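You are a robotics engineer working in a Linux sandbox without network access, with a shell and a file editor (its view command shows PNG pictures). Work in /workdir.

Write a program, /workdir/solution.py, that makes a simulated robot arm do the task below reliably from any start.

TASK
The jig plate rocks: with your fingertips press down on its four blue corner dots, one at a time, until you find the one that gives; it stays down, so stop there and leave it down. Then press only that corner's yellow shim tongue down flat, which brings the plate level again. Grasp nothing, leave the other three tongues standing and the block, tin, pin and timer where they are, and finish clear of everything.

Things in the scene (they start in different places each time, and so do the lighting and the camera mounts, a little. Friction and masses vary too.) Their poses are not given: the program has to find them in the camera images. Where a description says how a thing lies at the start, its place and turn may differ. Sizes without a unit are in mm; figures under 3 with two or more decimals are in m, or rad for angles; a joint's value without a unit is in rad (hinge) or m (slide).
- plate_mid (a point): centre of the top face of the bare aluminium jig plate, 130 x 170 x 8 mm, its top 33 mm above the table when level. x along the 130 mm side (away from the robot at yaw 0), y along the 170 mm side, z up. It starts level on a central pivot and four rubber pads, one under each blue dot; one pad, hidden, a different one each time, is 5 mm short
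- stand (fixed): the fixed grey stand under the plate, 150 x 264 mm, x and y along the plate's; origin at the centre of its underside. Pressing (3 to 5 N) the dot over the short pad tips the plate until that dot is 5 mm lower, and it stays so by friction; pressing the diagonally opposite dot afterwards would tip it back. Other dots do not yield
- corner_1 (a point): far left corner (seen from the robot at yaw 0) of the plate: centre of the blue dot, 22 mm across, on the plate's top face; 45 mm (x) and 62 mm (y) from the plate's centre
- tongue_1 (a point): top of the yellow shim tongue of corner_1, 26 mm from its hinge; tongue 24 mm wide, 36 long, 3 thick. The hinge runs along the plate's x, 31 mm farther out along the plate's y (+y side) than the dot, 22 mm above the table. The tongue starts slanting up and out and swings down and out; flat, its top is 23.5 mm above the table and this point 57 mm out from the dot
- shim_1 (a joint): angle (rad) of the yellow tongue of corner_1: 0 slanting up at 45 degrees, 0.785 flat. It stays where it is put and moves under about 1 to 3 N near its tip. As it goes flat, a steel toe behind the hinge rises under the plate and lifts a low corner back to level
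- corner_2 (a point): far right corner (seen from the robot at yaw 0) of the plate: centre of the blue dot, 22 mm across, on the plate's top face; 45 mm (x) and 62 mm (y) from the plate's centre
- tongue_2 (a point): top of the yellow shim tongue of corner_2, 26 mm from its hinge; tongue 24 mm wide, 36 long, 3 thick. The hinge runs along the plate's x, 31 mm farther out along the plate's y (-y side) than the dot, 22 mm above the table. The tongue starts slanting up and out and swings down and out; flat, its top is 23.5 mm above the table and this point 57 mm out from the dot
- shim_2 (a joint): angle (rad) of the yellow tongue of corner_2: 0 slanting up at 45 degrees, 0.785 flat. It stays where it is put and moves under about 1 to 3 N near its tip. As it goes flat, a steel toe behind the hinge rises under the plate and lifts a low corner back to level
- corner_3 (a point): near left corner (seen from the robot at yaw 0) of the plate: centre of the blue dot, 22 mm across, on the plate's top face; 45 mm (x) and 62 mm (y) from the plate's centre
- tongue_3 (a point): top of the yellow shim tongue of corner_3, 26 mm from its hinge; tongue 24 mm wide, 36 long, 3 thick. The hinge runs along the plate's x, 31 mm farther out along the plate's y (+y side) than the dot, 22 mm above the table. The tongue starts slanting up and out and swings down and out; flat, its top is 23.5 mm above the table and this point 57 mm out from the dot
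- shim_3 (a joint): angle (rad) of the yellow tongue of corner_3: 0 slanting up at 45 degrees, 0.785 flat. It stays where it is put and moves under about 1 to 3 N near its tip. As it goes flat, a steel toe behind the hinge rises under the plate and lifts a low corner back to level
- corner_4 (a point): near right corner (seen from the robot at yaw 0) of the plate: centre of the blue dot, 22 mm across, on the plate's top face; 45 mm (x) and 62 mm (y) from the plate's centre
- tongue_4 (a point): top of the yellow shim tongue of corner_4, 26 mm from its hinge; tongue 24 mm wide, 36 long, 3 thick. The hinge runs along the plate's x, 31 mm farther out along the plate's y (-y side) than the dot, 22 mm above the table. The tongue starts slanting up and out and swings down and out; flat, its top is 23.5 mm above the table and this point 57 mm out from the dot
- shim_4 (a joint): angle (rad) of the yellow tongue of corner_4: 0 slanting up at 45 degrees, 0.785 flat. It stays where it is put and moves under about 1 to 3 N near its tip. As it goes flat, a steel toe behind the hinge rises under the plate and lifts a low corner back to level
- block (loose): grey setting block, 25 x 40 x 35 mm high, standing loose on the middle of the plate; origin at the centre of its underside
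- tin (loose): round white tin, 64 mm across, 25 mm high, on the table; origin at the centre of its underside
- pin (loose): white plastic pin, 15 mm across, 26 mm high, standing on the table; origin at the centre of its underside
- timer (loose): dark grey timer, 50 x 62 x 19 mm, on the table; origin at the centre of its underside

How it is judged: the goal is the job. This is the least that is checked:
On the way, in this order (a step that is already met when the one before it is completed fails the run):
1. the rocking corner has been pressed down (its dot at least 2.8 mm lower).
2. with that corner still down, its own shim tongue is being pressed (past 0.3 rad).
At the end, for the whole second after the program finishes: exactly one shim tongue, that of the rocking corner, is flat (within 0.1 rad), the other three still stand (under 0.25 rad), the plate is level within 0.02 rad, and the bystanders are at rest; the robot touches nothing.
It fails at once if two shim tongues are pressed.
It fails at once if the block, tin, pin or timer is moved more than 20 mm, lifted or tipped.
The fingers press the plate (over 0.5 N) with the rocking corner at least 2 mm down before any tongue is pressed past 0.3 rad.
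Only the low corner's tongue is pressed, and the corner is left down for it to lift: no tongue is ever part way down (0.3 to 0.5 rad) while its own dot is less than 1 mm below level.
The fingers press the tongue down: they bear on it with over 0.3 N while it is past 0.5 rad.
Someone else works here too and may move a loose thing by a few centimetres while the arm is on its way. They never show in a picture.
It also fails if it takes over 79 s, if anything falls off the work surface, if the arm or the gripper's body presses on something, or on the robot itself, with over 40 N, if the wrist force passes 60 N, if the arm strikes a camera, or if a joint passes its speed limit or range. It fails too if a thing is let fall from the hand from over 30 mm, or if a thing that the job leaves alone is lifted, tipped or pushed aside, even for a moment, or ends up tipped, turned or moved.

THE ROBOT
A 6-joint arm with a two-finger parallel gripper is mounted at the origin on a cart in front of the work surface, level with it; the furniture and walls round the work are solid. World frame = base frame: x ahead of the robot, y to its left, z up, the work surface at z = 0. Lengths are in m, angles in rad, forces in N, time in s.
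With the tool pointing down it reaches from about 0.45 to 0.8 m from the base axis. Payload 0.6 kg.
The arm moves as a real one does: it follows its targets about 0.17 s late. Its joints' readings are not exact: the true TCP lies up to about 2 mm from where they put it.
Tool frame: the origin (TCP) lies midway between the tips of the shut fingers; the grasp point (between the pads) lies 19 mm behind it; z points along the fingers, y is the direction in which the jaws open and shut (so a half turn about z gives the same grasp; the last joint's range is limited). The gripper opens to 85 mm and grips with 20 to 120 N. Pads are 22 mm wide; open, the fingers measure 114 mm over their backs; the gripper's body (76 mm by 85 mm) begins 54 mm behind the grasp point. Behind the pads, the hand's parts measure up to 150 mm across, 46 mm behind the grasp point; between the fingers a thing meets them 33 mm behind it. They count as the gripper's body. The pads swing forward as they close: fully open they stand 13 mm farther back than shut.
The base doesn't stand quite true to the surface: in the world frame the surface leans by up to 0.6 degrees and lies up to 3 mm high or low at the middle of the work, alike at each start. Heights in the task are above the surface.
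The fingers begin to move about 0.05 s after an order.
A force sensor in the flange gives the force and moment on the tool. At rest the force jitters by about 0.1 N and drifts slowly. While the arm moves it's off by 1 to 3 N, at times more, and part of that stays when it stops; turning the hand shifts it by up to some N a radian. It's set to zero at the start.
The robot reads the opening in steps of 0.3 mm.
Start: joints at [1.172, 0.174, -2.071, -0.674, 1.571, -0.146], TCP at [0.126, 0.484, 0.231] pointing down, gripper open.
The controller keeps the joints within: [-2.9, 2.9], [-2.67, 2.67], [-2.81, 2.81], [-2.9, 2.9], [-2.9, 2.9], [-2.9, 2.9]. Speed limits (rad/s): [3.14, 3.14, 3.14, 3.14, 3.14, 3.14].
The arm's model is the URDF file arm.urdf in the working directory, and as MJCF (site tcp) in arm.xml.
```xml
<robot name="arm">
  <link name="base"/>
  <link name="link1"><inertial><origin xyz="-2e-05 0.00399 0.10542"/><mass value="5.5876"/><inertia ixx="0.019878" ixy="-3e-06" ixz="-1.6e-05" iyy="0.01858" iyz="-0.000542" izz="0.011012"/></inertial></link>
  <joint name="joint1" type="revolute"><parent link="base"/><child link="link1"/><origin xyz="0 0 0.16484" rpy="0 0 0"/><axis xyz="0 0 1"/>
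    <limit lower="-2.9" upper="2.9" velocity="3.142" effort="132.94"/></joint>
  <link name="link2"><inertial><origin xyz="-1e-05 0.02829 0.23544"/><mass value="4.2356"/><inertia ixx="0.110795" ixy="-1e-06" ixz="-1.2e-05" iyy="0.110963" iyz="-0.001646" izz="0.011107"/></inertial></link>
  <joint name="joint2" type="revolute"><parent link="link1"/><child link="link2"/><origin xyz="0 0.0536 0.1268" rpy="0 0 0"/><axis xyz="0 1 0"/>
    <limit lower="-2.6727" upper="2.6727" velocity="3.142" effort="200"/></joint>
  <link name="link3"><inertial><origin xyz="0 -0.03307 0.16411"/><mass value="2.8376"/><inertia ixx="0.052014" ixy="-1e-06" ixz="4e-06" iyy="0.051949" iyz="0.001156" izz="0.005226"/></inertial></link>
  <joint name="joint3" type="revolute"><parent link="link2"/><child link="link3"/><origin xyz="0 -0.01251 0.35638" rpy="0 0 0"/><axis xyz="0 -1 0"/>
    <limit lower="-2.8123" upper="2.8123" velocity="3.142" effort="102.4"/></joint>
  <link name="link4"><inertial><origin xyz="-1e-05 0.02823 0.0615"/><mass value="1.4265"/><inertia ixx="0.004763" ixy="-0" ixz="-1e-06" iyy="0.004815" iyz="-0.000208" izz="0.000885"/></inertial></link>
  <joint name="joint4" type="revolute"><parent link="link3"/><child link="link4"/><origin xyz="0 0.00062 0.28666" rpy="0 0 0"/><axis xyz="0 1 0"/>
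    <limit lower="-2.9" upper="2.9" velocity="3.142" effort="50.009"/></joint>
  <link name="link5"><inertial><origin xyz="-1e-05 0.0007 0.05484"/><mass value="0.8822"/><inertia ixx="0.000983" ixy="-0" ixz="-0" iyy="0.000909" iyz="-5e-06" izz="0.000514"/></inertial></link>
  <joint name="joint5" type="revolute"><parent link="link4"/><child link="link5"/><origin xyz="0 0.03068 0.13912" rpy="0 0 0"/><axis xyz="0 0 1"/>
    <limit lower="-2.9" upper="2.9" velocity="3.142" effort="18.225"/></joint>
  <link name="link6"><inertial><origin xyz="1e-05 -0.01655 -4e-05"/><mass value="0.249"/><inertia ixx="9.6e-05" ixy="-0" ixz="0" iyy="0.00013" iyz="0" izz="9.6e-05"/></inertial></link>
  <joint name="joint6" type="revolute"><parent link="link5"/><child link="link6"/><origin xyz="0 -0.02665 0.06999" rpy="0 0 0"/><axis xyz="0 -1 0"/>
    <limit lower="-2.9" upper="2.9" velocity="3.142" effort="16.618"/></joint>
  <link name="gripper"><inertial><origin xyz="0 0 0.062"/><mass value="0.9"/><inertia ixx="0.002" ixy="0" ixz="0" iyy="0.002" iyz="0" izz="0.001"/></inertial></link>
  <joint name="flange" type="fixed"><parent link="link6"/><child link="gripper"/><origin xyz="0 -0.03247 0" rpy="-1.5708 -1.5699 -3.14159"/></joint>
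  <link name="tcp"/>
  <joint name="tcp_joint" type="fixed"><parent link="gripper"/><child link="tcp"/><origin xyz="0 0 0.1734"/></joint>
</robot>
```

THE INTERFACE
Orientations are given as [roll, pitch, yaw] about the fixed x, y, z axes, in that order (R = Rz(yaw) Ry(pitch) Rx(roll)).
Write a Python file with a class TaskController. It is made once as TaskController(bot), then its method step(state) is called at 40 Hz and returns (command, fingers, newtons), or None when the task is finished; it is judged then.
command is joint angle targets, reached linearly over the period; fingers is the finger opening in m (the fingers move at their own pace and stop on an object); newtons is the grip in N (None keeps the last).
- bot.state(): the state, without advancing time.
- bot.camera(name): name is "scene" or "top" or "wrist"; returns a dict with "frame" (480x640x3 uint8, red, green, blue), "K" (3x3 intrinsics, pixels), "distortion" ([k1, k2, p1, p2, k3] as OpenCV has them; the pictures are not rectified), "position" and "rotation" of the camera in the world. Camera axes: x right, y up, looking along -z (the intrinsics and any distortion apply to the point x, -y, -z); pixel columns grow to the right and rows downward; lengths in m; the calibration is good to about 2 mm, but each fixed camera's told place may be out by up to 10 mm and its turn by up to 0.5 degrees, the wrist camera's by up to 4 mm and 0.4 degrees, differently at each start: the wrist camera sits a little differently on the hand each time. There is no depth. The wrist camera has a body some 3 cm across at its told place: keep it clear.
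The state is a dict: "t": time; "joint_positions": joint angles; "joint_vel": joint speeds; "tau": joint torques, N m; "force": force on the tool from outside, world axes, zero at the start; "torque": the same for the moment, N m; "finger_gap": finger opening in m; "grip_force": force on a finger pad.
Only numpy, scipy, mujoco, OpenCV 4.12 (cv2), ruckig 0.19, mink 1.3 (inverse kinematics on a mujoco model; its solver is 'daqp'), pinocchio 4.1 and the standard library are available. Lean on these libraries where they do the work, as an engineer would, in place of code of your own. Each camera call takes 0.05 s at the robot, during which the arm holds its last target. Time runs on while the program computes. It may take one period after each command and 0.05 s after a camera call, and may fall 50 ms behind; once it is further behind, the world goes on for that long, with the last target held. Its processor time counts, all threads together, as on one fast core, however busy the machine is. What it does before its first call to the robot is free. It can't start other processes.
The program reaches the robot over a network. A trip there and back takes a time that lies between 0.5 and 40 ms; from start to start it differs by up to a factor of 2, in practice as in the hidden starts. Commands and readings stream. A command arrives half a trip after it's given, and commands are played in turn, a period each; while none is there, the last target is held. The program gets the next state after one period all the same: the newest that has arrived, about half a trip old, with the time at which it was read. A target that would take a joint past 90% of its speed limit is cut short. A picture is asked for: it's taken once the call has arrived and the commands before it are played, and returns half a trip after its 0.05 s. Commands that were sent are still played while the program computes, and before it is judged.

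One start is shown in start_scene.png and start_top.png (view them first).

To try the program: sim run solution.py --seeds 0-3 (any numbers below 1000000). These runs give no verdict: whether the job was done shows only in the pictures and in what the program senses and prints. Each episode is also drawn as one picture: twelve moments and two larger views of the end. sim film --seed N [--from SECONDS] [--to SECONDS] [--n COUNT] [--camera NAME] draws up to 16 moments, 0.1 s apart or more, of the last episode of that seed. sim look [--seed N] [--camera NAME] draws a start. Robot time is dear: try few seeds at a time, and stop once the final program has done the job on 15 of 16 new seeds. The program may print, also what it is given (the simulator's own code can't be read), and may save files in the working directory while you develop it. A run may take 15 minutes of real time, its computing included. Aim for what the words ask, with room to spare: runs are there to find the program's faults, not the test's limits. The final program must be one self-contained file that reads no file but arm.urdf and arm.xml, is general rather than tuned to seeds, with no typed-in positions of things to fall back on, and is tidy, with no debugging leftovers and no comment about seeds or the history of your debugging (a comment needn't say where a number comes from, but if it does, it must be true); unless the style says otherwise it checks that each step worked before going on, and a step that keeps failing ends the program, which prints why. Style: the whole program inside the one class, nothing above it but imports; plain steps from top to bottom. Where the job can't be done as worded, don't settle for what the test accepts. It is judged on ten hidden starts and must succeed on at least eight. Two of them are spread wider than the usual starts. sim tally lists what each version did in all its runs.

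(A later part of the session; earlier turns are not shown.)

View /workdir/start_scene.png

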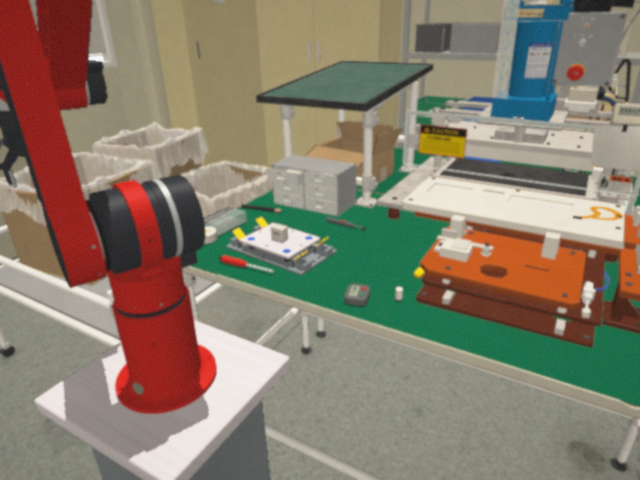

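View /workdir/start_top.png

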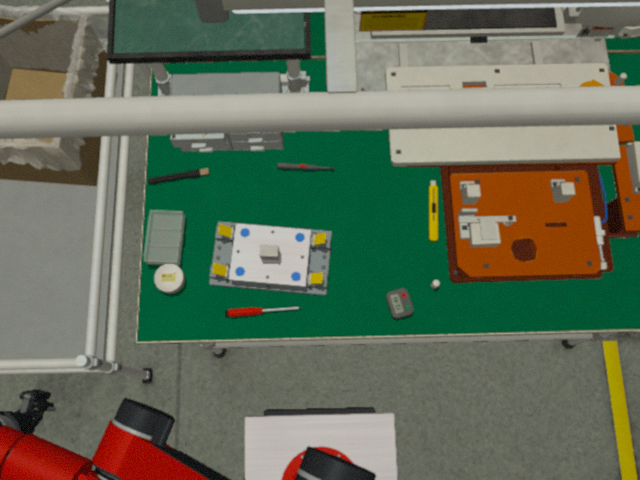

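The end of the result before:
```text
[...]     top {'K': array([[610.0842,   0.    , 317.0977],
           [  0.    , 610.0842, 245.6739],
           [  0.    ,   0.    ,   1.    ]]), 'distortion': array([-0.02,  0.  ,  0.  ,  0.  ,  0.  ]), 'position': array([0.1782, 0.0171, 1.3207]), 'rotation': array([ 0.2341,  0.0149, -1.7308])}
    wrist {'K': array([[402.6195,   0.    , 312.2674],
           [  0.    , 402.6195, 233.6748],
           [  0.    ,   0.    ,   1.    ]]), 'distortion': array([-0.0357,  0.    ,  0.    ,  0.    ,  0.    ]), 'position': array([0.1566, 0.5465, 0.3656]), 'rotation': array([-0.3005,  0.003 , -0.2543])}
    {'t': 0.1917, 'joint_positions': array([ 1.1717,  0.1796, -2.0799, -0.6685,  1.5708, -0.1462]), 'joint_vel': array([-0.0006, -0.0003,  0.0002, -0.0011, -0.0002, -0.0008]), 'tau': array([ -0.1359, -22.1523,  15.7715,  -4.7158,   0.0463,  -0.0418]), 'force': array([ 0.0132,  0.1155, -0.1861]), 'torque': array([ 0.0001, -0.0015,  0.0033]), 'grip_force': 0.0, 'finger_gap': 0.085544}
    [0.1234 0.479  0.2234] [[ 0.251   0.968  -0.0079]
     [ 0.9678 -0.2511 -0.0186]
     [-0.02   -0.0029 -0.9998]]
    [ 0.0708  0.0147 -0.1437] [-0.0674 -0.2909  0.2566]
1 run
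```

```bash
cd /workdir; cat > geo.py <<'E'
import pickle,numpy as np,cv2
from scipy.spatial.transform import Rotation as Ro
c,st=pickle.load(open('d/p0.pkl','rb'))
def ray(cam,uv):
    n=cv2.undistortPoints(np.float64([[uv]]),cam['K'],cam['distortion'])[0,0]
    return cam['position'],Ro.from_euler('xyz',cam['rotation']).apply([n[0],-n[1],-1])
def on(cam,uv,z):
    p,d=ray(cam,uv);return (p+d*(z-p[2])/d[2]).round(3)
t=c['top']
for n,uv,z in [('plate1',(240,248),.033),('drawer front',(200,152),0),('shelf corner',(273,48),.33),('shelf corner',(66,76),.33),('orange',(445,255),0),('orange',(422,140),0),('white',(370,142),.08),('pipe',(300,130),0.033),('edge',(135,360),0)]: print(n,on(t,uv,z))
cv2.imwrite('m.png',cv2.resize(np.hstack([c['scene']['frame'],t['frame']])[:,:,::-1],None,fx=1.5,fy=1.5,interpolation=cv2.INTER_CUBIC))
hsv=cv2.cvtColor(t['frame'],cv2.COLOR_RGB2HSV);print(hsv[228,210:224])
E
python geo.py
```

View /workdir/m.png

```text
plate1 [0.507 0.153 0.033]
drawer front [0.757 0.219 0.   ]
shelf corner [0.791 0.014 0.33 ]
shelf corner [0.8   0.392 0.33 ]
orange [ 0.425 -0.29   0.   ]
orange [ 0.701 -0.294  0.   ]
white [ 0.684 -0.162  0.08 ]
pipe [ 0.758 -0.018  0.033]
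edge [0.307 0.412 0.   ]
[[105 227 165]
 [105 214 166]
 [105 218 166]
 [105 232 166]
 [104 237 166]
 [107 167 166]
 [109  73 160]
 [ 45  13 156]
 [ 34  26 168]
 [ 34  24 168]
 [ 30  22 165]
 [ 32  25 166]
 [ 34  24 169]
 [ 34  26 166]]
```

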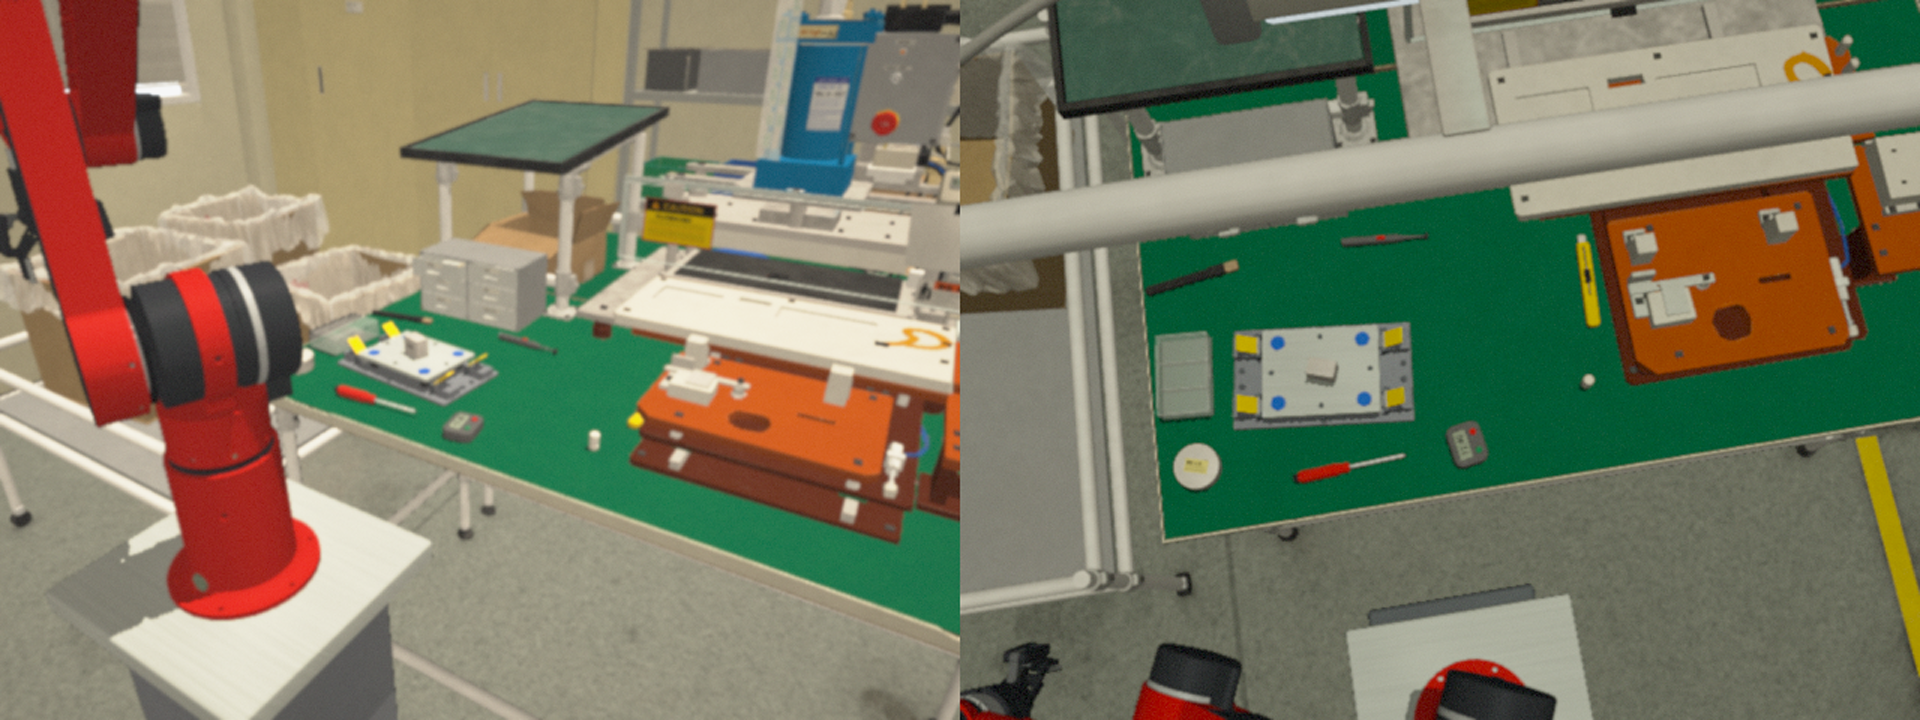

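```bash
cd /workdir; cat > ex.py <<'E'
import itertools, pickle
import cv2, mink, mujoco, numpy as np, ruckig
from scipy.optimize import least_squares
from scipy.spatial.transform import Rotation
class TaskController:
    DT=0.025
    DOTS=np.array([[.045,.062,0],[.045,-.062,0],[-.045,.062,0],[-.045,-.062,0]])
    def __init__(self,bot):
        self.bot=bot
        self.model=mujoco.MjModel.from_xml_path('arm.xml')
        self.data=mujoco.MjData(self.model)
        self.ik=mink.Configuration(self.model)
        self.task=mink.FrameTask('tcp','site',1.0,1.0)
        self.state=bot.state(); self.q=np.array(self.state['joint_positions'])
        self.log=[];self.pics=[];self.tag=''
        self.script=self.run()
    def step(self,state):
        self.state=state
        q=next(self.script,None)
        if q is None:
            pickle.dump((self.log,self.pics),open('d/ex.pkl','wb'));return None
        self.log.append((self.tag,state['t'],*self.fk(q)[0],*self.fk(state['joint_positions'])[0],*state['force'],*state['torque']))
        return q,0.0,40.
    def fk(self,q):
        self.data.qpos[:]=q;mujoco.mj_kinematics(self.model,self.data)
        return self.data.site_xpos[0].copy(),self.data.site_xmat[0].reshape(3,3).copy()
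    def solve(self,p,yaw):
        R=Rotation.from_euler('xyz',[np.pi,0,yaw]).as_matrix()
        self.task.set_target(mink.SE3.from_rotation_and_translation(mink.SO3.from_matrix(R),p))
        self.ik.update(self.q)
        for _ in range(10):
            self.ik.integrate_inplace(mink.solve_ik(self.ik,[self.task],1.0,'daqp',damping=1e-6),1.0)
            if np.linalg.norm(self.task.compute_error(self.ik))<2e-5:break
        return self.ik.q.copy()
    def move(self,goal,v=.3):
        i=ruckig.InputParameter(4);i.current_position=list(self.pose);i.target_position=list(goal)
        i.max_velocity=[v,v,v,1.3];i.max_acceleration=[.8,.8,.8,3];i.max_jerk=[4,4,4,15];i.synchronization=ruckig.Synchronization.Phase
        tr=ruckig.Trajectory(4);ruckig.Ruckig(4).calculate(i,tr)
        for t in np.arange(self.DT,tr.duration+self.DT,self.DT):
            yield self.aim(np.array(tr.at_time(min(t,tr.duration))[0]))
    def aim(self,pose):
        self.pose=np.array(pose);self.q=self.solve(self.pose[:3],self.pose[3]);return self.q
    def hold(self,s):
        for _ in range(round(s/self.DT)):yield self.q
    def shot(self,n):
        c=self.bot.camera(n);self.pics.append((n,c,self.state));return c
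    def dots(self,cam):
        hsv=cv2.cvtColor(cam['frame'],cv2.COLOR_RGB2HSV)
        m=cv2.inRange(hsv,(95,110,50),(125,255,255))
        n,l,s,c=cv2.connectedComponentsWithStats(m)
        c=c[1:][s[1:,4]>20]
        u=cv2.undistortPoints(c[:,None],cam['K'],cam['distortion'])[:,0]
        d=Rotation.from_euler('xyz',cam['rotation']).apply(np.c_[u[:,0],-u[:,1],-np.ones(len(u))])
        P=cam['position']+d*((.033-cam['position'][2])/d[:,2:])
        best=None
        for a,b in itertools.permutations(P,2):
            e=a-b
            if abs(np.linalg.norm(e)-.124)>.01 or e[1]<0:continue
            yaw=np.arctan2(-e[0],e[1]);D=Rotation.from_euler('z',yaw).apply(self.DOTS)
            for k in (0,2):
                c=(a+b)/2-(D[k]+D[k+1])/2
                err=np.minimum(np.linalg.norm((c+D)[:,None]-P,axis=2).min(1),.012).sum()
                if best is None or err<best[0]:best=(err,c,yaw)
        print(best);return best[1:]
    def run(self):
        p,R=self.fk(self.q);self.pose=np.r_[p,np.arctan2(R[1,0],R[0,0])]
        c,yaw=self.dots(self.shot('top'))
        yield from self.move([.42,.3,.23,.7])
        cs=[]
        for a in (np.pi/2,-np.pi/2,0):
            self.tag='look'
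            y=yaw+a
            yield from self.move([c[0]-.04*np.cos(y),c[1]-.04*np.sin(y),.19,y])
            yield from self.hold(.6)
            cs.append(self.dots(self.shot('wrist')))
        c=(cs[0][0]+cs[1][0])/2;yaw=np.mean([k[1] for k in cs])
        D=c+Rotation.from_euler('z',yaw).apply(self.DOTS)
        for k in (0,1,3,2):
            self.tag='go'
            yield from self.move([*D[k,:2],.09,yaw])
            yield from self.move([*D[k,:2],.048,yaw])
            self.tag=f'p{k}'
            yield from self.hold(.6)
            self.shot('wrist')
            f0=self.state['force'][2]
            while self.state['force'][2]-f0<6 and self.pose[2]>.015:
                yield self.aim(self.pose-[0,0,.005*self.DT,0])
            yield from self.hold(.6)
            self.shot('wrist')
            yield from self.move([*D[k,:2],.09,yaw])
        yield from self.move([c[0]-.04*np.cos(y),c[1]-.04*np.sin(y),.19,y])
        yield from self.hold(.6)
        self.shot('wrist')
E
sim run ex.py --seeds 1
cat > pl.py <<'E'
import pickle,numpy as np,cv2
log,pics=pickle.load(open('d/ex.pkl','rb'))
im=[c['frame'][:,:,::-1] for n,c,s in pics if n=='wrist']
while len(im)%3: im.append(im[0]*0)
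cv2.imwrite('m.png',np.vstack([np.hstack(im[i:i+3]) for i in range(0,len(im),3)]))
E
python pl.py; python -c "import matplotlib"
```

View /workdir/m.png

```text
seed 1: ran (42.09 s)
  peaks (forces smoothed over 0.04 s; joint_speed as a share of its limit): {'wrist_N': 20.44, 'joint_speed': 0.55}
  printed:
    (np.float64(0.0011216798917408383), array([0.50942065, 0.15326117, 0.033     ]), np.float64(-0.11273811667165794))
    (np.float64(0.0021026978015657757), array([0.51263305, 0.14051357, 0.033     ]), np.float64(-0.10829557630627157))
    (np.float64(0.0021924842046091735), array([0.51937426, 0.1422858 , 0.033     ]), np.float64(-0.10832967345357547))
    (np.float64(0.0020056341481805647), array([0.51497843, 0.14468678, 0.033     ]), np.float64(-0.10850111868222946))
seed 1 drawn, picture: /workdir/pics/film_2_1.png
1 run
Traceback (most recent call last):
  File "<string>", line 1, in <module>
    import matplotlib
ModuleNotFoundError: No module named 'matplotlib'
```

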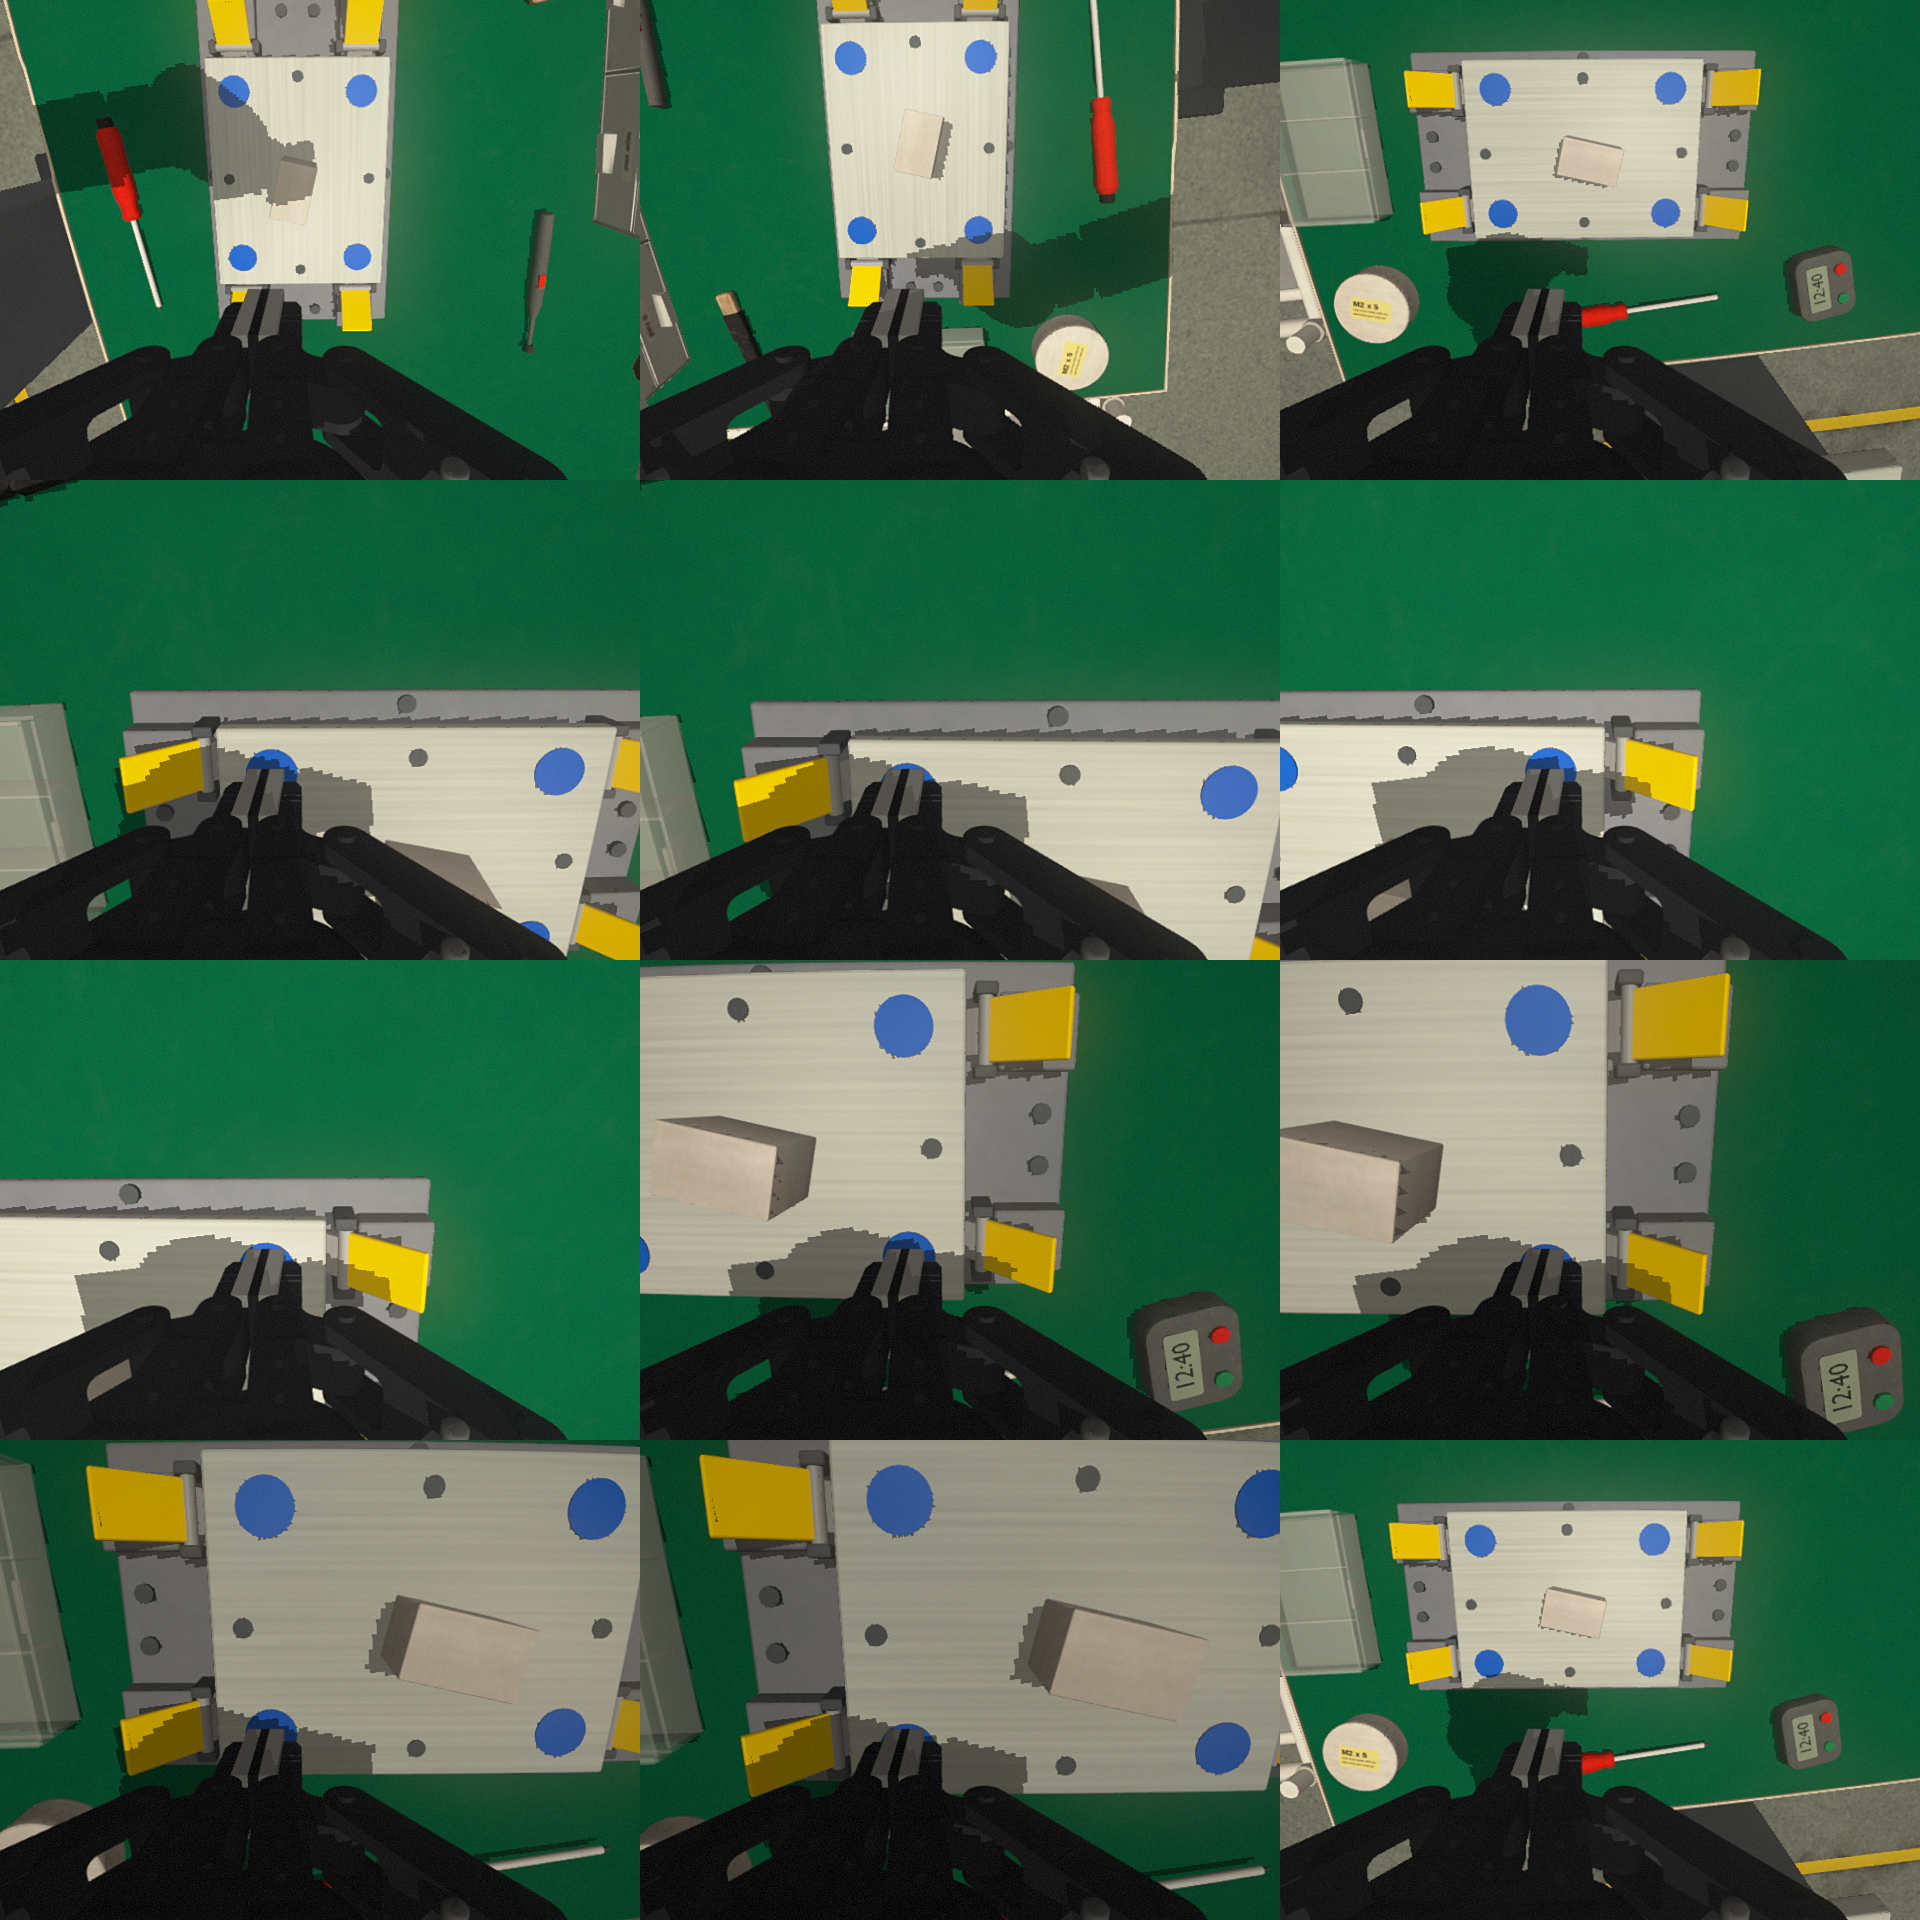

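```bash
cd /workdir; python -c "
import pickle,numpy as np
np.set_printoptions(precision=2,suppress=True,linewidth=200)
log,pics=pickle.load(open('d/ex.pkl','rb'))
for tag in ['p0','p1','p3','p2']:
  L=np.array([l[1:] for l in log if l[0]==tag]);print(tag)
  for r in L[:-30:4]: print('%.2f cmd %.2f z %.2f dxy %.2f %.2f  F %.2f %.2f %.2f'%(r[0],r[3]*1e3,r[6]*1e3,(r[4]-r[1])*1e3,(r[5]-r[2])*1e3,*r[7:10]))
"
```

View /workdir/pics/film_2_1.png

```text
p0
11.43 cmd 48.00 z 52.07 dxy -0.57 -0.18  F -5.87 0.13 -1.03
11.53 cmd 48.00 z 49.33 dxy -0.21 -0.07  F -4.91 -0.06 -0.16
11.63 cmd 48.00 z 48.81 dxy 0.15 0.04  F -5.26 0.51 0.07
11.73 cmd 48.00 z 48.64 dxy 0.24 0.08  F -5.15 0.31 -0.45
11.83 cmd 48.00 z 48.48 dxy 0.23 0.07  F -5.29 0.26 -0.11
11.93 cmd 48.00 z 48.34 dxy 0.20 0.06  F -5.10 0.10 -0.09
12.03 cmd 47.88 z 48.23 dxy 0.16 0.05  F -4.81 -0.00 0.02
12.20 cmd 47.38 z 48.12 dxy 0.13 0.04  F -5.08 0.41 -0.48
12.30 cmd 46.88 z 47.88 dxy 0.14 0.05  F -5.12 0.61 0.34
12.40 cmd 46.38 z 47.38 dxy 0.06 0.04  F -5.14 -0.13 0.23
12.50 cmd 45.88 z 46.87 dxy 0.03 0.03  F -5.22 0.59 0.29
12.60 cmd 45.38 z 46.35 dxy 0.00 0.02  F -5.31 0.43 0.62
12.70 cmd 44.88 z 45.84 dxy -0.02 0.02  F -5.41 0.61 0.80
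12.80 cmd 44.38 z 45.33 dxy -0.04 0.01  F -5.20 0.61 0.41
12.90 cmd 43.88 z 44.81 dxy -0.08 0.01  F -4.81 0.83 0.24
13.00 cmd 43.38 z 44.29 dxy -0.10 -0.00  F -5.04 -0.01 0.28
13.10 cmd 42.88 z 43.77 dxy -0.14 -0.01  F -5.10 0.32 0.20
13.20 cmd 42.38 z 43.25 dxy -0.17 -0.01  F -5.49 0.05 0.40
13.30 cmd 41.88 z 42.73 dxy -0.20 -0.02  F -5.26 0.85 0.49
13.40 cmd 41.38 z 42.20 dxy -0.24 -0.03  F -5.09 0.26 0.42
13.50 cmd 40.88 z 41.68 dxy -0.27 -0.06  F -5.25 0.52 0.44
13.60 cmd 40.38 z 41.15 dxy -0.31 -0.06  F -4.98 0.44 0.29
13.70 cmd 39.88 z 40.70 dxy -0.23 -0.05  F -5.21 0.52 -0.24
13.80 cmd 39.38 z 40.30 dxy -0.10 -0.02  F -4.88 0.63 -0.04
13.90 cmd 38.88 z 39.82 dxy -0.06 -0.02  F -5.14 0.88 -0.18
14.00 cmd 38.38 z 39.34 dxy -0.04 -0.01  F -4.95 0.63 -0.00
14.10 cmd 37.88 z 38.85 dxy -0.02 -0.01  F -5.58 0.88 0.12
14.20 cmd 37.38 z 38.36 dxy -0.01 -0.01  F -4.87 0.78 0.11
14.30 cmd 36.88 z 37.87 dxy 0.00 -0.00  F -5.12 0.53 0.08
14.40 cmd 36.38 z 37.36 dxy 0.00 -0.00  F -5.35 0.60 0.11
14.50 cmd 35.88 z 36.86 dxy 0.00 -0.00  F -5.55 0.94 -0.47
14.60 cmd 35.38 z 36.37 dxy 0.01 -0.00  F -5.09 0.69 -0.17
14.70 cmd 34.88 z 35.87 dxy 0.01 0.00  F -4.71 0.69 0.06
14.80 cmd 34.38 z 35.37 dxy 0.01 0.00  F -5.30 0.68 -0.13
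14.90 cmd 33.88 z 34.87 dxy 0.01 0.00  F -5.28 0.85 -0.06
15.00 cmd 33.38 z 34.37 dxy 0.01 0.00  F -5.06 0.24 0.08
15.10 cmd 32.88 z 33.87 dxy 0.00 0.01  F -5.25 -0.28 0.26
15.20 cmd 32.38 z 33.37 dxy 0.01 0.00  F -5.08 0.05 -0.15
15.30 cmd 31.88 z 32.87 dxy 0.01 -0.00  F -5.70 0.54 -0.37
15.40 cmd 31.38 z 32.54 dxy 0.06 0.02  F -6.30 0.07 1.79
15.50 cmd 30.88 z 32.26 dxy 0.12 0.05  F -7.88 -0.66 3.57
15.60 cmd 30.38 z 31.79 dxy 0.18 0.08  F -8.22 -0.66 3.92
15.70 cmd 29.88 z 31.27 dxy 0.23 0.10  F -8.23 -0.78 4.09
15.80 cmd 29.38 z 30.77 dxy 0.29 0.12  F -7.99 -0.12 4.31
15.90 cmd 28.88 z 30.27 dxy 0.32 0.15  F -8.09 -0.04 4.84
16.00 cmd 28.38 z 29.79 dxy 0.35 0.17  F -8.14 -0.33 5.16
16.10 cmd 27.88 z 29.32 dxy 0.40 0.18  F -7.89 -0.19 5.87
16.20 cmd 27.38 z 28.87 dxy 0.43 0.20  F -8.52 -0.05 5.76
16.30 cmd 27.38 z 28.43 dxy 0.47 0.22  F -8.56 0.22 6.61
16.40 cmd 27.38 z 28.33 dxy 0.51 0.23  F -9.88 -0.80 8.53
16.50 cmd 27.38 z 28.31 dxy 0.54 0.24  F -10.59 -0.77 9.18
16.60 cmd 27.38 z 28.31 dxy 0.54 0.24  F -10.75 -0.71 9.15
16.70 cmd 27.38 z 28.30 dxy 0.54 0.24  F -11.25 -0.69 9.37
16.80 cmd 27.38 z 28.30 dxy 0.54 0.24  F -10.98 -0.77 9.23
p1
19.42 cmd 48.00 z 52.10 dxy -0.69 0.09  F -5.24 0.35 -0.67
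19.52 cmd 48.00 z 49.27 dxy -0.35 0.06  F -5.23 0.19 -0.08
19.62 cmd 48.00 z 48.71 dxy 0.03 0.05  F -5.43 0.45 0.01
19.72 cmd 48.00 z 48.54 dxy 0.15 0.04  F -5.71 0.54 0.21
19.82 cmd 48.00 z 48.40 dxy 0.15 0.03  F -5.51 0.34 0.04
19.92 cmd 48.00 z 48.27 dxy 0.11 0.01  F -5.37 0.20 0.19
20.02 cmd 47.88 z 48.16 dxy 0.08 0.01  F -5.39 0.30 0.04
20.18 cmd 47.38 z 48.06 dxy 0.05 0.01  F -5.45 -0.02 -0.27
20.28 cmd 46.88 z 47.80 dxy 0.04 0.01  F -5.64 0.28 -0.13
20.38 cmd 46.38 z 47.31 dxy -0.03 0.01  F -4.71 0.43 0.16
20.48 cmd 45.88 z 46.81 dxy -0.06 0.01  F -5.16 0.29 -0.41
20.58 cmd 45.38 z 46.29 dxy -0.09 0.01  F -5.41 0.05 0.10
20.68 cmd 44.88 z 45.78 dxy -0.12 0.01  F -5.13 0.02 0.48
20.78 cmd 44.38 z 45.27 dxy -0.15 0.00  F -5.19 -0.33 0.28
20.88 cmd 43.88 z 44.75 dxy -0.18 0.00  F -5.37 -0.05 -0.07
20.98 cmd 43.38 z 44.23 dxy -0.22 0.01  F -5.20 0.30 0.26
21.08 cmd 42.88 z 43.71 dxy -0.25 0.01  F -5.28 0.20 0.05
21.18 cmd 42.38 z 43.28 dxy -0.14 0.00  F -5.04 -0.12 -0.24
21.28 cmd 41.88 z 42.84 dxy -0.06 0.00  F -4.87 0.31 -0.04
21.38 cmd 41.38 z 42.34 dxy -0.04 0.01  F -5.08 0.09 0.02
21.48 cmd 40.88 z 41.85 dxy -0.01 0.01  F -5.29 0.65 -0.04
21.58 cmd 40.38 z 41.36 dxy -0.01 0.01  F -4.87 0.43 0.06
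21.68 cmd 39.88 z 40.86 dxy 0.00 0.01  F -5.01 0.47 0.55
21.78 cmd 39.38 z 40.37 dxy 0.00 0.01  F -5.04 0.58 -0.08
21.88 cmd 38.88 z 39.87 dxy 0.01 0.01  F -5.07 0.69 0.15
21.98 cmd 38.38 z 39.36 dxy 0.00 0.01  F -5.45 0.53 -0.06
22.08 cmd 37.88 z 38.87 dxy 0.01 0.01  F -5.14 0.60 -0.05
22.18 cmd 37.38 z 38.37 dxy 0.01 0.01  F -5.21 0.76 0.27
22.28 cmd 36.88 z 37.87 dxy 0.01 0.01  F -5.09 0.25 0.24
22.38 cmd 36.38 z 37.37 dxy 0.01 0.01  F -5.26 -0.05 0.27
22.48 cmd 35.88 z 36.87 dxy 0.01 0.01  F -4.82 0.46 0.20
22.58 cmd 35.38 z 36.37 dxy 0.01 0.01  F -5.18 0.44 0.38
22.68 cmd 34.88 z 35.87 dxy 0.01 0.00  F -5.14 0.40 0.48
22.78 cmd 34.38 z 35.37 dxy 0.01 0.00  F -5.19 0.50 0.48
22.88 cmd 33.88 z 34.87 dxy 0.01 0.01  F -5.03 0.87 0.31
22.98 cmd 33.38 z 34.37 dxy 0.01 0.01  F -5.06 0.50 0.39
23.08 cmd 32.88 z 33.87 dxy 0.01 0.01  F -5.04 1.12 0.23
23.18 cmd 32.38 z 33.37 dxy 0.01 0.01  F -5.35 0.55 0.22
23.28 cmd 31.88 z 32.86 dxy 0.00 0.01  F -5.46 0.99 0.45
23.38 cmd 31.38 z 32.59 dxy 0.11 0.00  F -6.64 0.51 3.03
23.48 cmd 31.00 z 32.43 dxy 0.19 0.01  F -9.94 0.24 7.40
23.58 cmd 31.00 z 32.33 dxy 0.26 0.01  F -13.38 0.47 11.10
23.68 cmd 31.00 z 32.29 dxy 0.30 0.01  F -14.64 0.34 12.58
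23.78 cmd 31.00 z 32.28 dxy 0.30 0.01  F -14.74 0.38 13.20
23.88 cmd 31.00 z 32.28 dxy 0.31 0.01  F -14.98 0.17 13.49
23.98 cmd 31.00 z 32.28 dxy 0.31 0.01  F -15.18 0.26 13.38
24.08 cmd 31.01 z 32.28 dxy 0.31 0.01  F -14.88 0.15 13.39
p3
26.55 cmd 48.00 z 52.73 dxy 0.05 -0.11  F -5.52 -0.06 -0.63
26.65 cmd 48.00 z 49.61 dxy 0.15 -0.10  F -5.20 0.24 0.44
26.75 cmd 48.00 z 48.91 dxy 0.44 -0.03  F -5.35 0.22 -0.03
26.85 cmd 48.00 z 48.67 dxy 0.44 0.01  F -5.21 0.37 0.45
26.95 cmd 48.00 z 48.48 dxy 0.33 0.03  F -5.07 0.48 0.17
27.05 cmd 48.00 z 48.31 dxy 0.23 0.03  F -5.29 0.50 0.48
27.15 cmd 47.88 z 48.19 dxy 0.14 0.02  F -5.25 0.01 0.03
27.32 cmd 47.38 z 48.07 dxy 0.07 0.02  F -4.98 0.16 0.05
27.42 cmd 46.88 z 47.81 dxy 0.06 0.02  F -5.03 0.24 -0.18
27.52 cmd 46.38 z 47.32 dxy -0.01 0.02  F -5.15 0.08 0.09
27.62 cmd 45.88 z 46.81 dxy -0.06 0.02  F -4.92 0.36 0.16
27.72 cmd 45.38 z 46.30 dxy -0.10 0.01  F -5.16 0.56 -0.02
27.82 cmd 44.88 z 45.79 dxy -0.13 0.01  F -5.16 0.49 0.39
27.92 cmd 44.38 z 45.28 dxy -0.17 0.01  F -5.37 0.59 -0.10
28.02 cmd 43.88 z 44.76 dxy -0.21 0.01  F -5.17 0.60 0.25
28.12 cmd 43.38 z 44.25 dxy -0.25 0.01  F -4.83 0.52 0.30
28.22 cmd 42.88 z 43.73 dxy -0.29 0.01  F -4.92 0.99 -0.12
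28.32 cmd 42.38 z 43.21 dxy -0.34 0.01  F -4.52 0.18 0.07
28.42 cmd 41.88 z 42.75 dxy -0.24 0.01  F -4.82 0.18 -0.03
28.52 cmd 41.38 z 42.32 dxy -0.11 0.02  F -4.83 -0.09 0.35
28.62 cmd 40.88 z 41.83 dxy -0.07 0.02  F -5.03 0.45 -0.03
28.72 cmd 40.38 z 41.35 dxy -0.04 0.02  F -5.10 0.25 0.07
28.82 cmd 39.88 z 40.86 dxy -0.01 0.02  F -5.03 0.37 -0.11
28.92 cmd 39.38 z 40.36 dxy -0.00 0.02  F -5.05 0.38 -0.30
29.02 cmd 38.88 z 39.86 dxy 0.00 0.02  F -4.76 0.52 -0.15
29.12 cmd 38.38 z 39.37 dxy 0.01 0.02  F -4.74 0.90 -0.22
29.22 cmd 37.88 z 38.87 dxy 0.02 0.02  F -5.10 0.69 -0.05
29.32 cmd 37.38 z 38.37 dxy 0.02 0.02  F -5.02 0.46 -0.05
29.42 cmd 36.88 z 37.87 dxy 0.01 0.02  F -5.25 0.74 -0.03
29.52 cmd 36.38 z 37.37 dxy 0.02 0.02  F -5.11 0.57 0.36
29.62 cmd 35.88 z 36.95 dxy 0.03 0.00  F -5.91 0.21 1.25
29.72 cmd 35.38 z 36.41 dxy -0.03 -0.03  F -6.02 0.20 1.62
29.82 cmd 34.88 z 35.91 dxy -0.01 -0.04  F -6.43 0.08 1.17
29.92 cmd 34.38 z 35.37 dxy -0.05 -0.05  F -6.18 -0.34 1.85
30.02 cmd 33.88 z 34.90 dxy 0.00 -0.06  F -6.74 -0.05 1.45
30.12 cmd 33.38 z 34.38 dxy -0.01 -0.07  F -6.91 -0.04 2.15
30.22 cmd 32.88 z 33.87 dxy -0.03 -0.08  F -6.88 0.20 2.12
30.32 cmd 32.38 z 33.37 dxy -0.02 -0.09  F -7.20 0.08 2.39
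30.42 cmd 31.88 z 32.88 dxy -0.02 -0.10  F -6.77 0.27 2.29
30.52 cmd 31.38 z 32.39 dxy -0.02 -0.11  F -7.45 -0.09 3.28
30.62 cmd 31.25 z 32.31 dxy 0.01 -0.10  F -12.41 -0.46 10.80
30.72 cmd 31.25 z 32.28 dxy 0.04 -0.10  F -15.12 -0.28 14.79
30.82 cmd 31.25 z 32.27 dxy 0.05 -0.10  F -16.54 -0.60 15.93
30.92 cmd 31.25 z 32.26 dxy 0.05 -0.09  F -16.71 -0.83 16.61
31.02 cmd 31.25 z 32.26 dxy 0.05 -0.10  F -17.10 -0.50 16.64
31.12 cmd 31.25 z 32.27 dxy 0.05 -0.10  F -17.14 -0.76 16.56
p2
33.76 cmd 48.00 z 52.24 dxy -0.18 -0.34  F -5.15 0.54 -1.08
33.86 cmd 48.00 z 49.37 dxy 0.01 -0.13  F -5.16 0.87 -0.43
33.96 cmd 48.00 z 48.84 dxy 0.37 0.07  F -5.07 0.24 -0.10
34.06 cmd 48.00 z 48.64 dxy 0.37 0.13  F -4.99 0.35 0.21
34.16 cmd 48.00 z 48.45 dxy 0.28 0.10  F -5.17 0.10 -0.09
34.26 cmd 48.00 z 48.30 dxy 0.19 0.07  F -5.10 0.16 0.06
34.36 cmd 47.88 z 48.18 dxy 0.11 0.06  F -5.36 0.15 0.18
34.52 cmd 47.38 z 48.07 dxy 0.06 0.04  F -5.31 0.14 0.12
34.62 cmd 46.88 z 47.81 dxy 0.05 0.03  F -5.23 0.21 0.72
34.73 cmd 46.38 z 47.33 dxy -0.01 0.02  F -5.22 0.09 0.02
34.83 cmd 45.88 z 46.81 dxy -0.05 -0.02  F -4.98 0.15 -0.41
34.92 cmd 45.38 z 46.30 dxy -0.07 -0.03  F -4.95 0.34 -0.18
35.02 cmd 44.88 z 45.79 dxy -0.10 -0.04  F -5.30 0.06 0.30
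35.12 cmd 44.38 z 45.28 dxy -0.14 -0.04  F -5.01 0.65 0.25
35.23 cmd 43.88 z 44.76 dxy -0.17 -0.05  F -5.47 0.42 0.40
35.33 cmd 43.38 z 44.25 dxy -0.20 -0.06  F -5.13 0.34 0.22
35.42 cmd 42.88 z 43.73 dxy -0.24 -0.07  F -5.06 0.32 0.41
35.52 cmd 42.38 z 43.21 dxy -0.27 -0.09  F -4.98 0.44 0.29
35.62 cmd 41.88 z 42.68 dxy -0.32 -0.10  F -5.32 0.25 0.30
35.73 cmd 41.38 z 42.24 dxy -0.21 -0.06  F -5.47 0.44 0.07
35.83 cmd 40.88 z 41.81 dxy -0.10 -0.03  F -5.35 0.83 0.33
35.92 cmd 40.38 z 41.32 dxy -0.06 -0.02  F -5.46 0.63 0.52
36.02 cmd 39.88 z 40.85 dxy -0.03 -0.02  F -5.50 0.48 0.30
36.12 cmd 39.38 z 40.36 dxy -0.01 -0.01  F -5.35 0.20 0.25
36.23 cmd 38.88 z 39.86 dxy 0.00 -0.01  F -5.42 0.43 -0.14
36.33 cmd 38.38 z 39.37 dxy 0.01 -0.01  F -5.41 0.12 0.35
36.42 cmd 37.88 z 38.86 dxy 0.00 -0.00  F -4.96 0.38 0.37
36.52 cmd 37.38 z 38.37 dxy 0.01 -0.00  F -5.20 0.36 -0.00
36.62 cmd 36.88 z 37.87 dxy 0.02 -0.00  F -5.39 0.41 -0.12
36.73 cmd 36.38 z 37.37 dxy 0.01 0.00  F -4.94 0.75 0.21
36.83 cmd 35.88 z 36.87 dxy 0.01 0.00  F -5.26 0.21 -0.08
36.92 cmd 35.38 z 36.37 dxy 0.01 -0.00  F -4.91 -0.08 0.08
37.02 cmd 34.88 z 35.87 dxy 0.01 0.00  F -4.94 0.20 0.70
37.12 cmd 34.38 z 35.37 dxy 0.01 -0.00  F -5.37 0.29 -0.01
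37.23 cmd 33.88 z 34.87 dxy 0.02 -0.01  F -5.14 0.25 0.26
37.33 cmd 33.38 z 34.37 dxy 0.01 -0.00  F -5.00 0.27 0.32
37.42 cmd 32.88 z 33.87 dxy 0.02 -0.00  F -4.95 0.92 -0.08
37.52 cmd 32.38 z 33.37 dxy 0.01 -0.01  F -5.01 0.71 -0.10
37.62 cmd 31.88 z 33.05 dxy 0.05 0.02  F -6.50 -0.35 2.72
37.73 cmd 31.63 z 32.97 dxy 0.12 0.05  F -11.49 -1.58 8.99
37.83 cmd 31.63 z 32.92 dxy 0.15 0.08  F -14.61 -2.72 13.85
37.92 cmd 31.63 z 32.91 dxy 0.16 0.08  F -16.09 -2.94 15.14
38.02 cmd 31.63 z 32.90 dxy 0.17 0.08  F -16.33 -3.42 15.54
38.12 cmd 31.63 z 32.90 dxy 0.17 0.09  F -16.79 -3.29 15.71
38.23 cmd 31.63 z 32.90 dxy 0.17 0.08  F -16.16 -3.07 15.49
38.39 cmd 31.71 z 32.90 dxy 0.17 0.09  F -16.47 -3.33 16.00
38.49 cmd 33.87 z 32.91 dxy 0.18 0.09  F -16.39 -3.09 15.63
38.59 cmd 41.81 z 32.95 dxy 0.15 0.07  F -13.13 -2.20 10.95
38.69 cmd 55.14 z 34.53 dxy -0.57 -0.29  F -5.31 0.24 -1.39
38.79 cmd 69.99 z 43.37 dxy -0.04 -0.07  F -5.20 -0.08 -0.12
38.89 cmd 82.36 z 56.27 dxy 0.49 0.17  F -5.67 0.35 -1.72
38.99 cmd 88.67 z 69.90 dxy 0.59 0.16  F -5.66 0.33 -0.16
39.09 cmd 89.99 z 80.79 dxy 0.41 0.10  F -5.51 1.29 0.34
39.19 cmd 90.08 z 86.89 dxy 0.39 0.19  F -4.89 0.74 0.12
39.29 cmd 92.25 z 88.52 dxy -0.20 1.34  F -5.31 0.51 -0.86
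39.39 cmd 100.33 z 89.39 dxy -0.61 6.12  F -5.54 0.80 -0.79
39.49 cmd 115.96 z 93.32 dxy -0.18 13.84  F -5.41 1.24 -1.30
39.59 cmd 136.28 z 102.69 dxy 0.06 20.62  F -4.88 1.64 -1.34
39.69 cmd 157.29 z 118.05 dxy 0.47 24.25  F -4.62 0.31 -0.93
39.79 cmd 175.00 z 137.41 dxy 0.89 23.52  F -4.49 1.35 -0.03
39.89 cmd 185.79 z 156.63 dxy 0.44 18.12  F -5.66 0.02 -0.67
```

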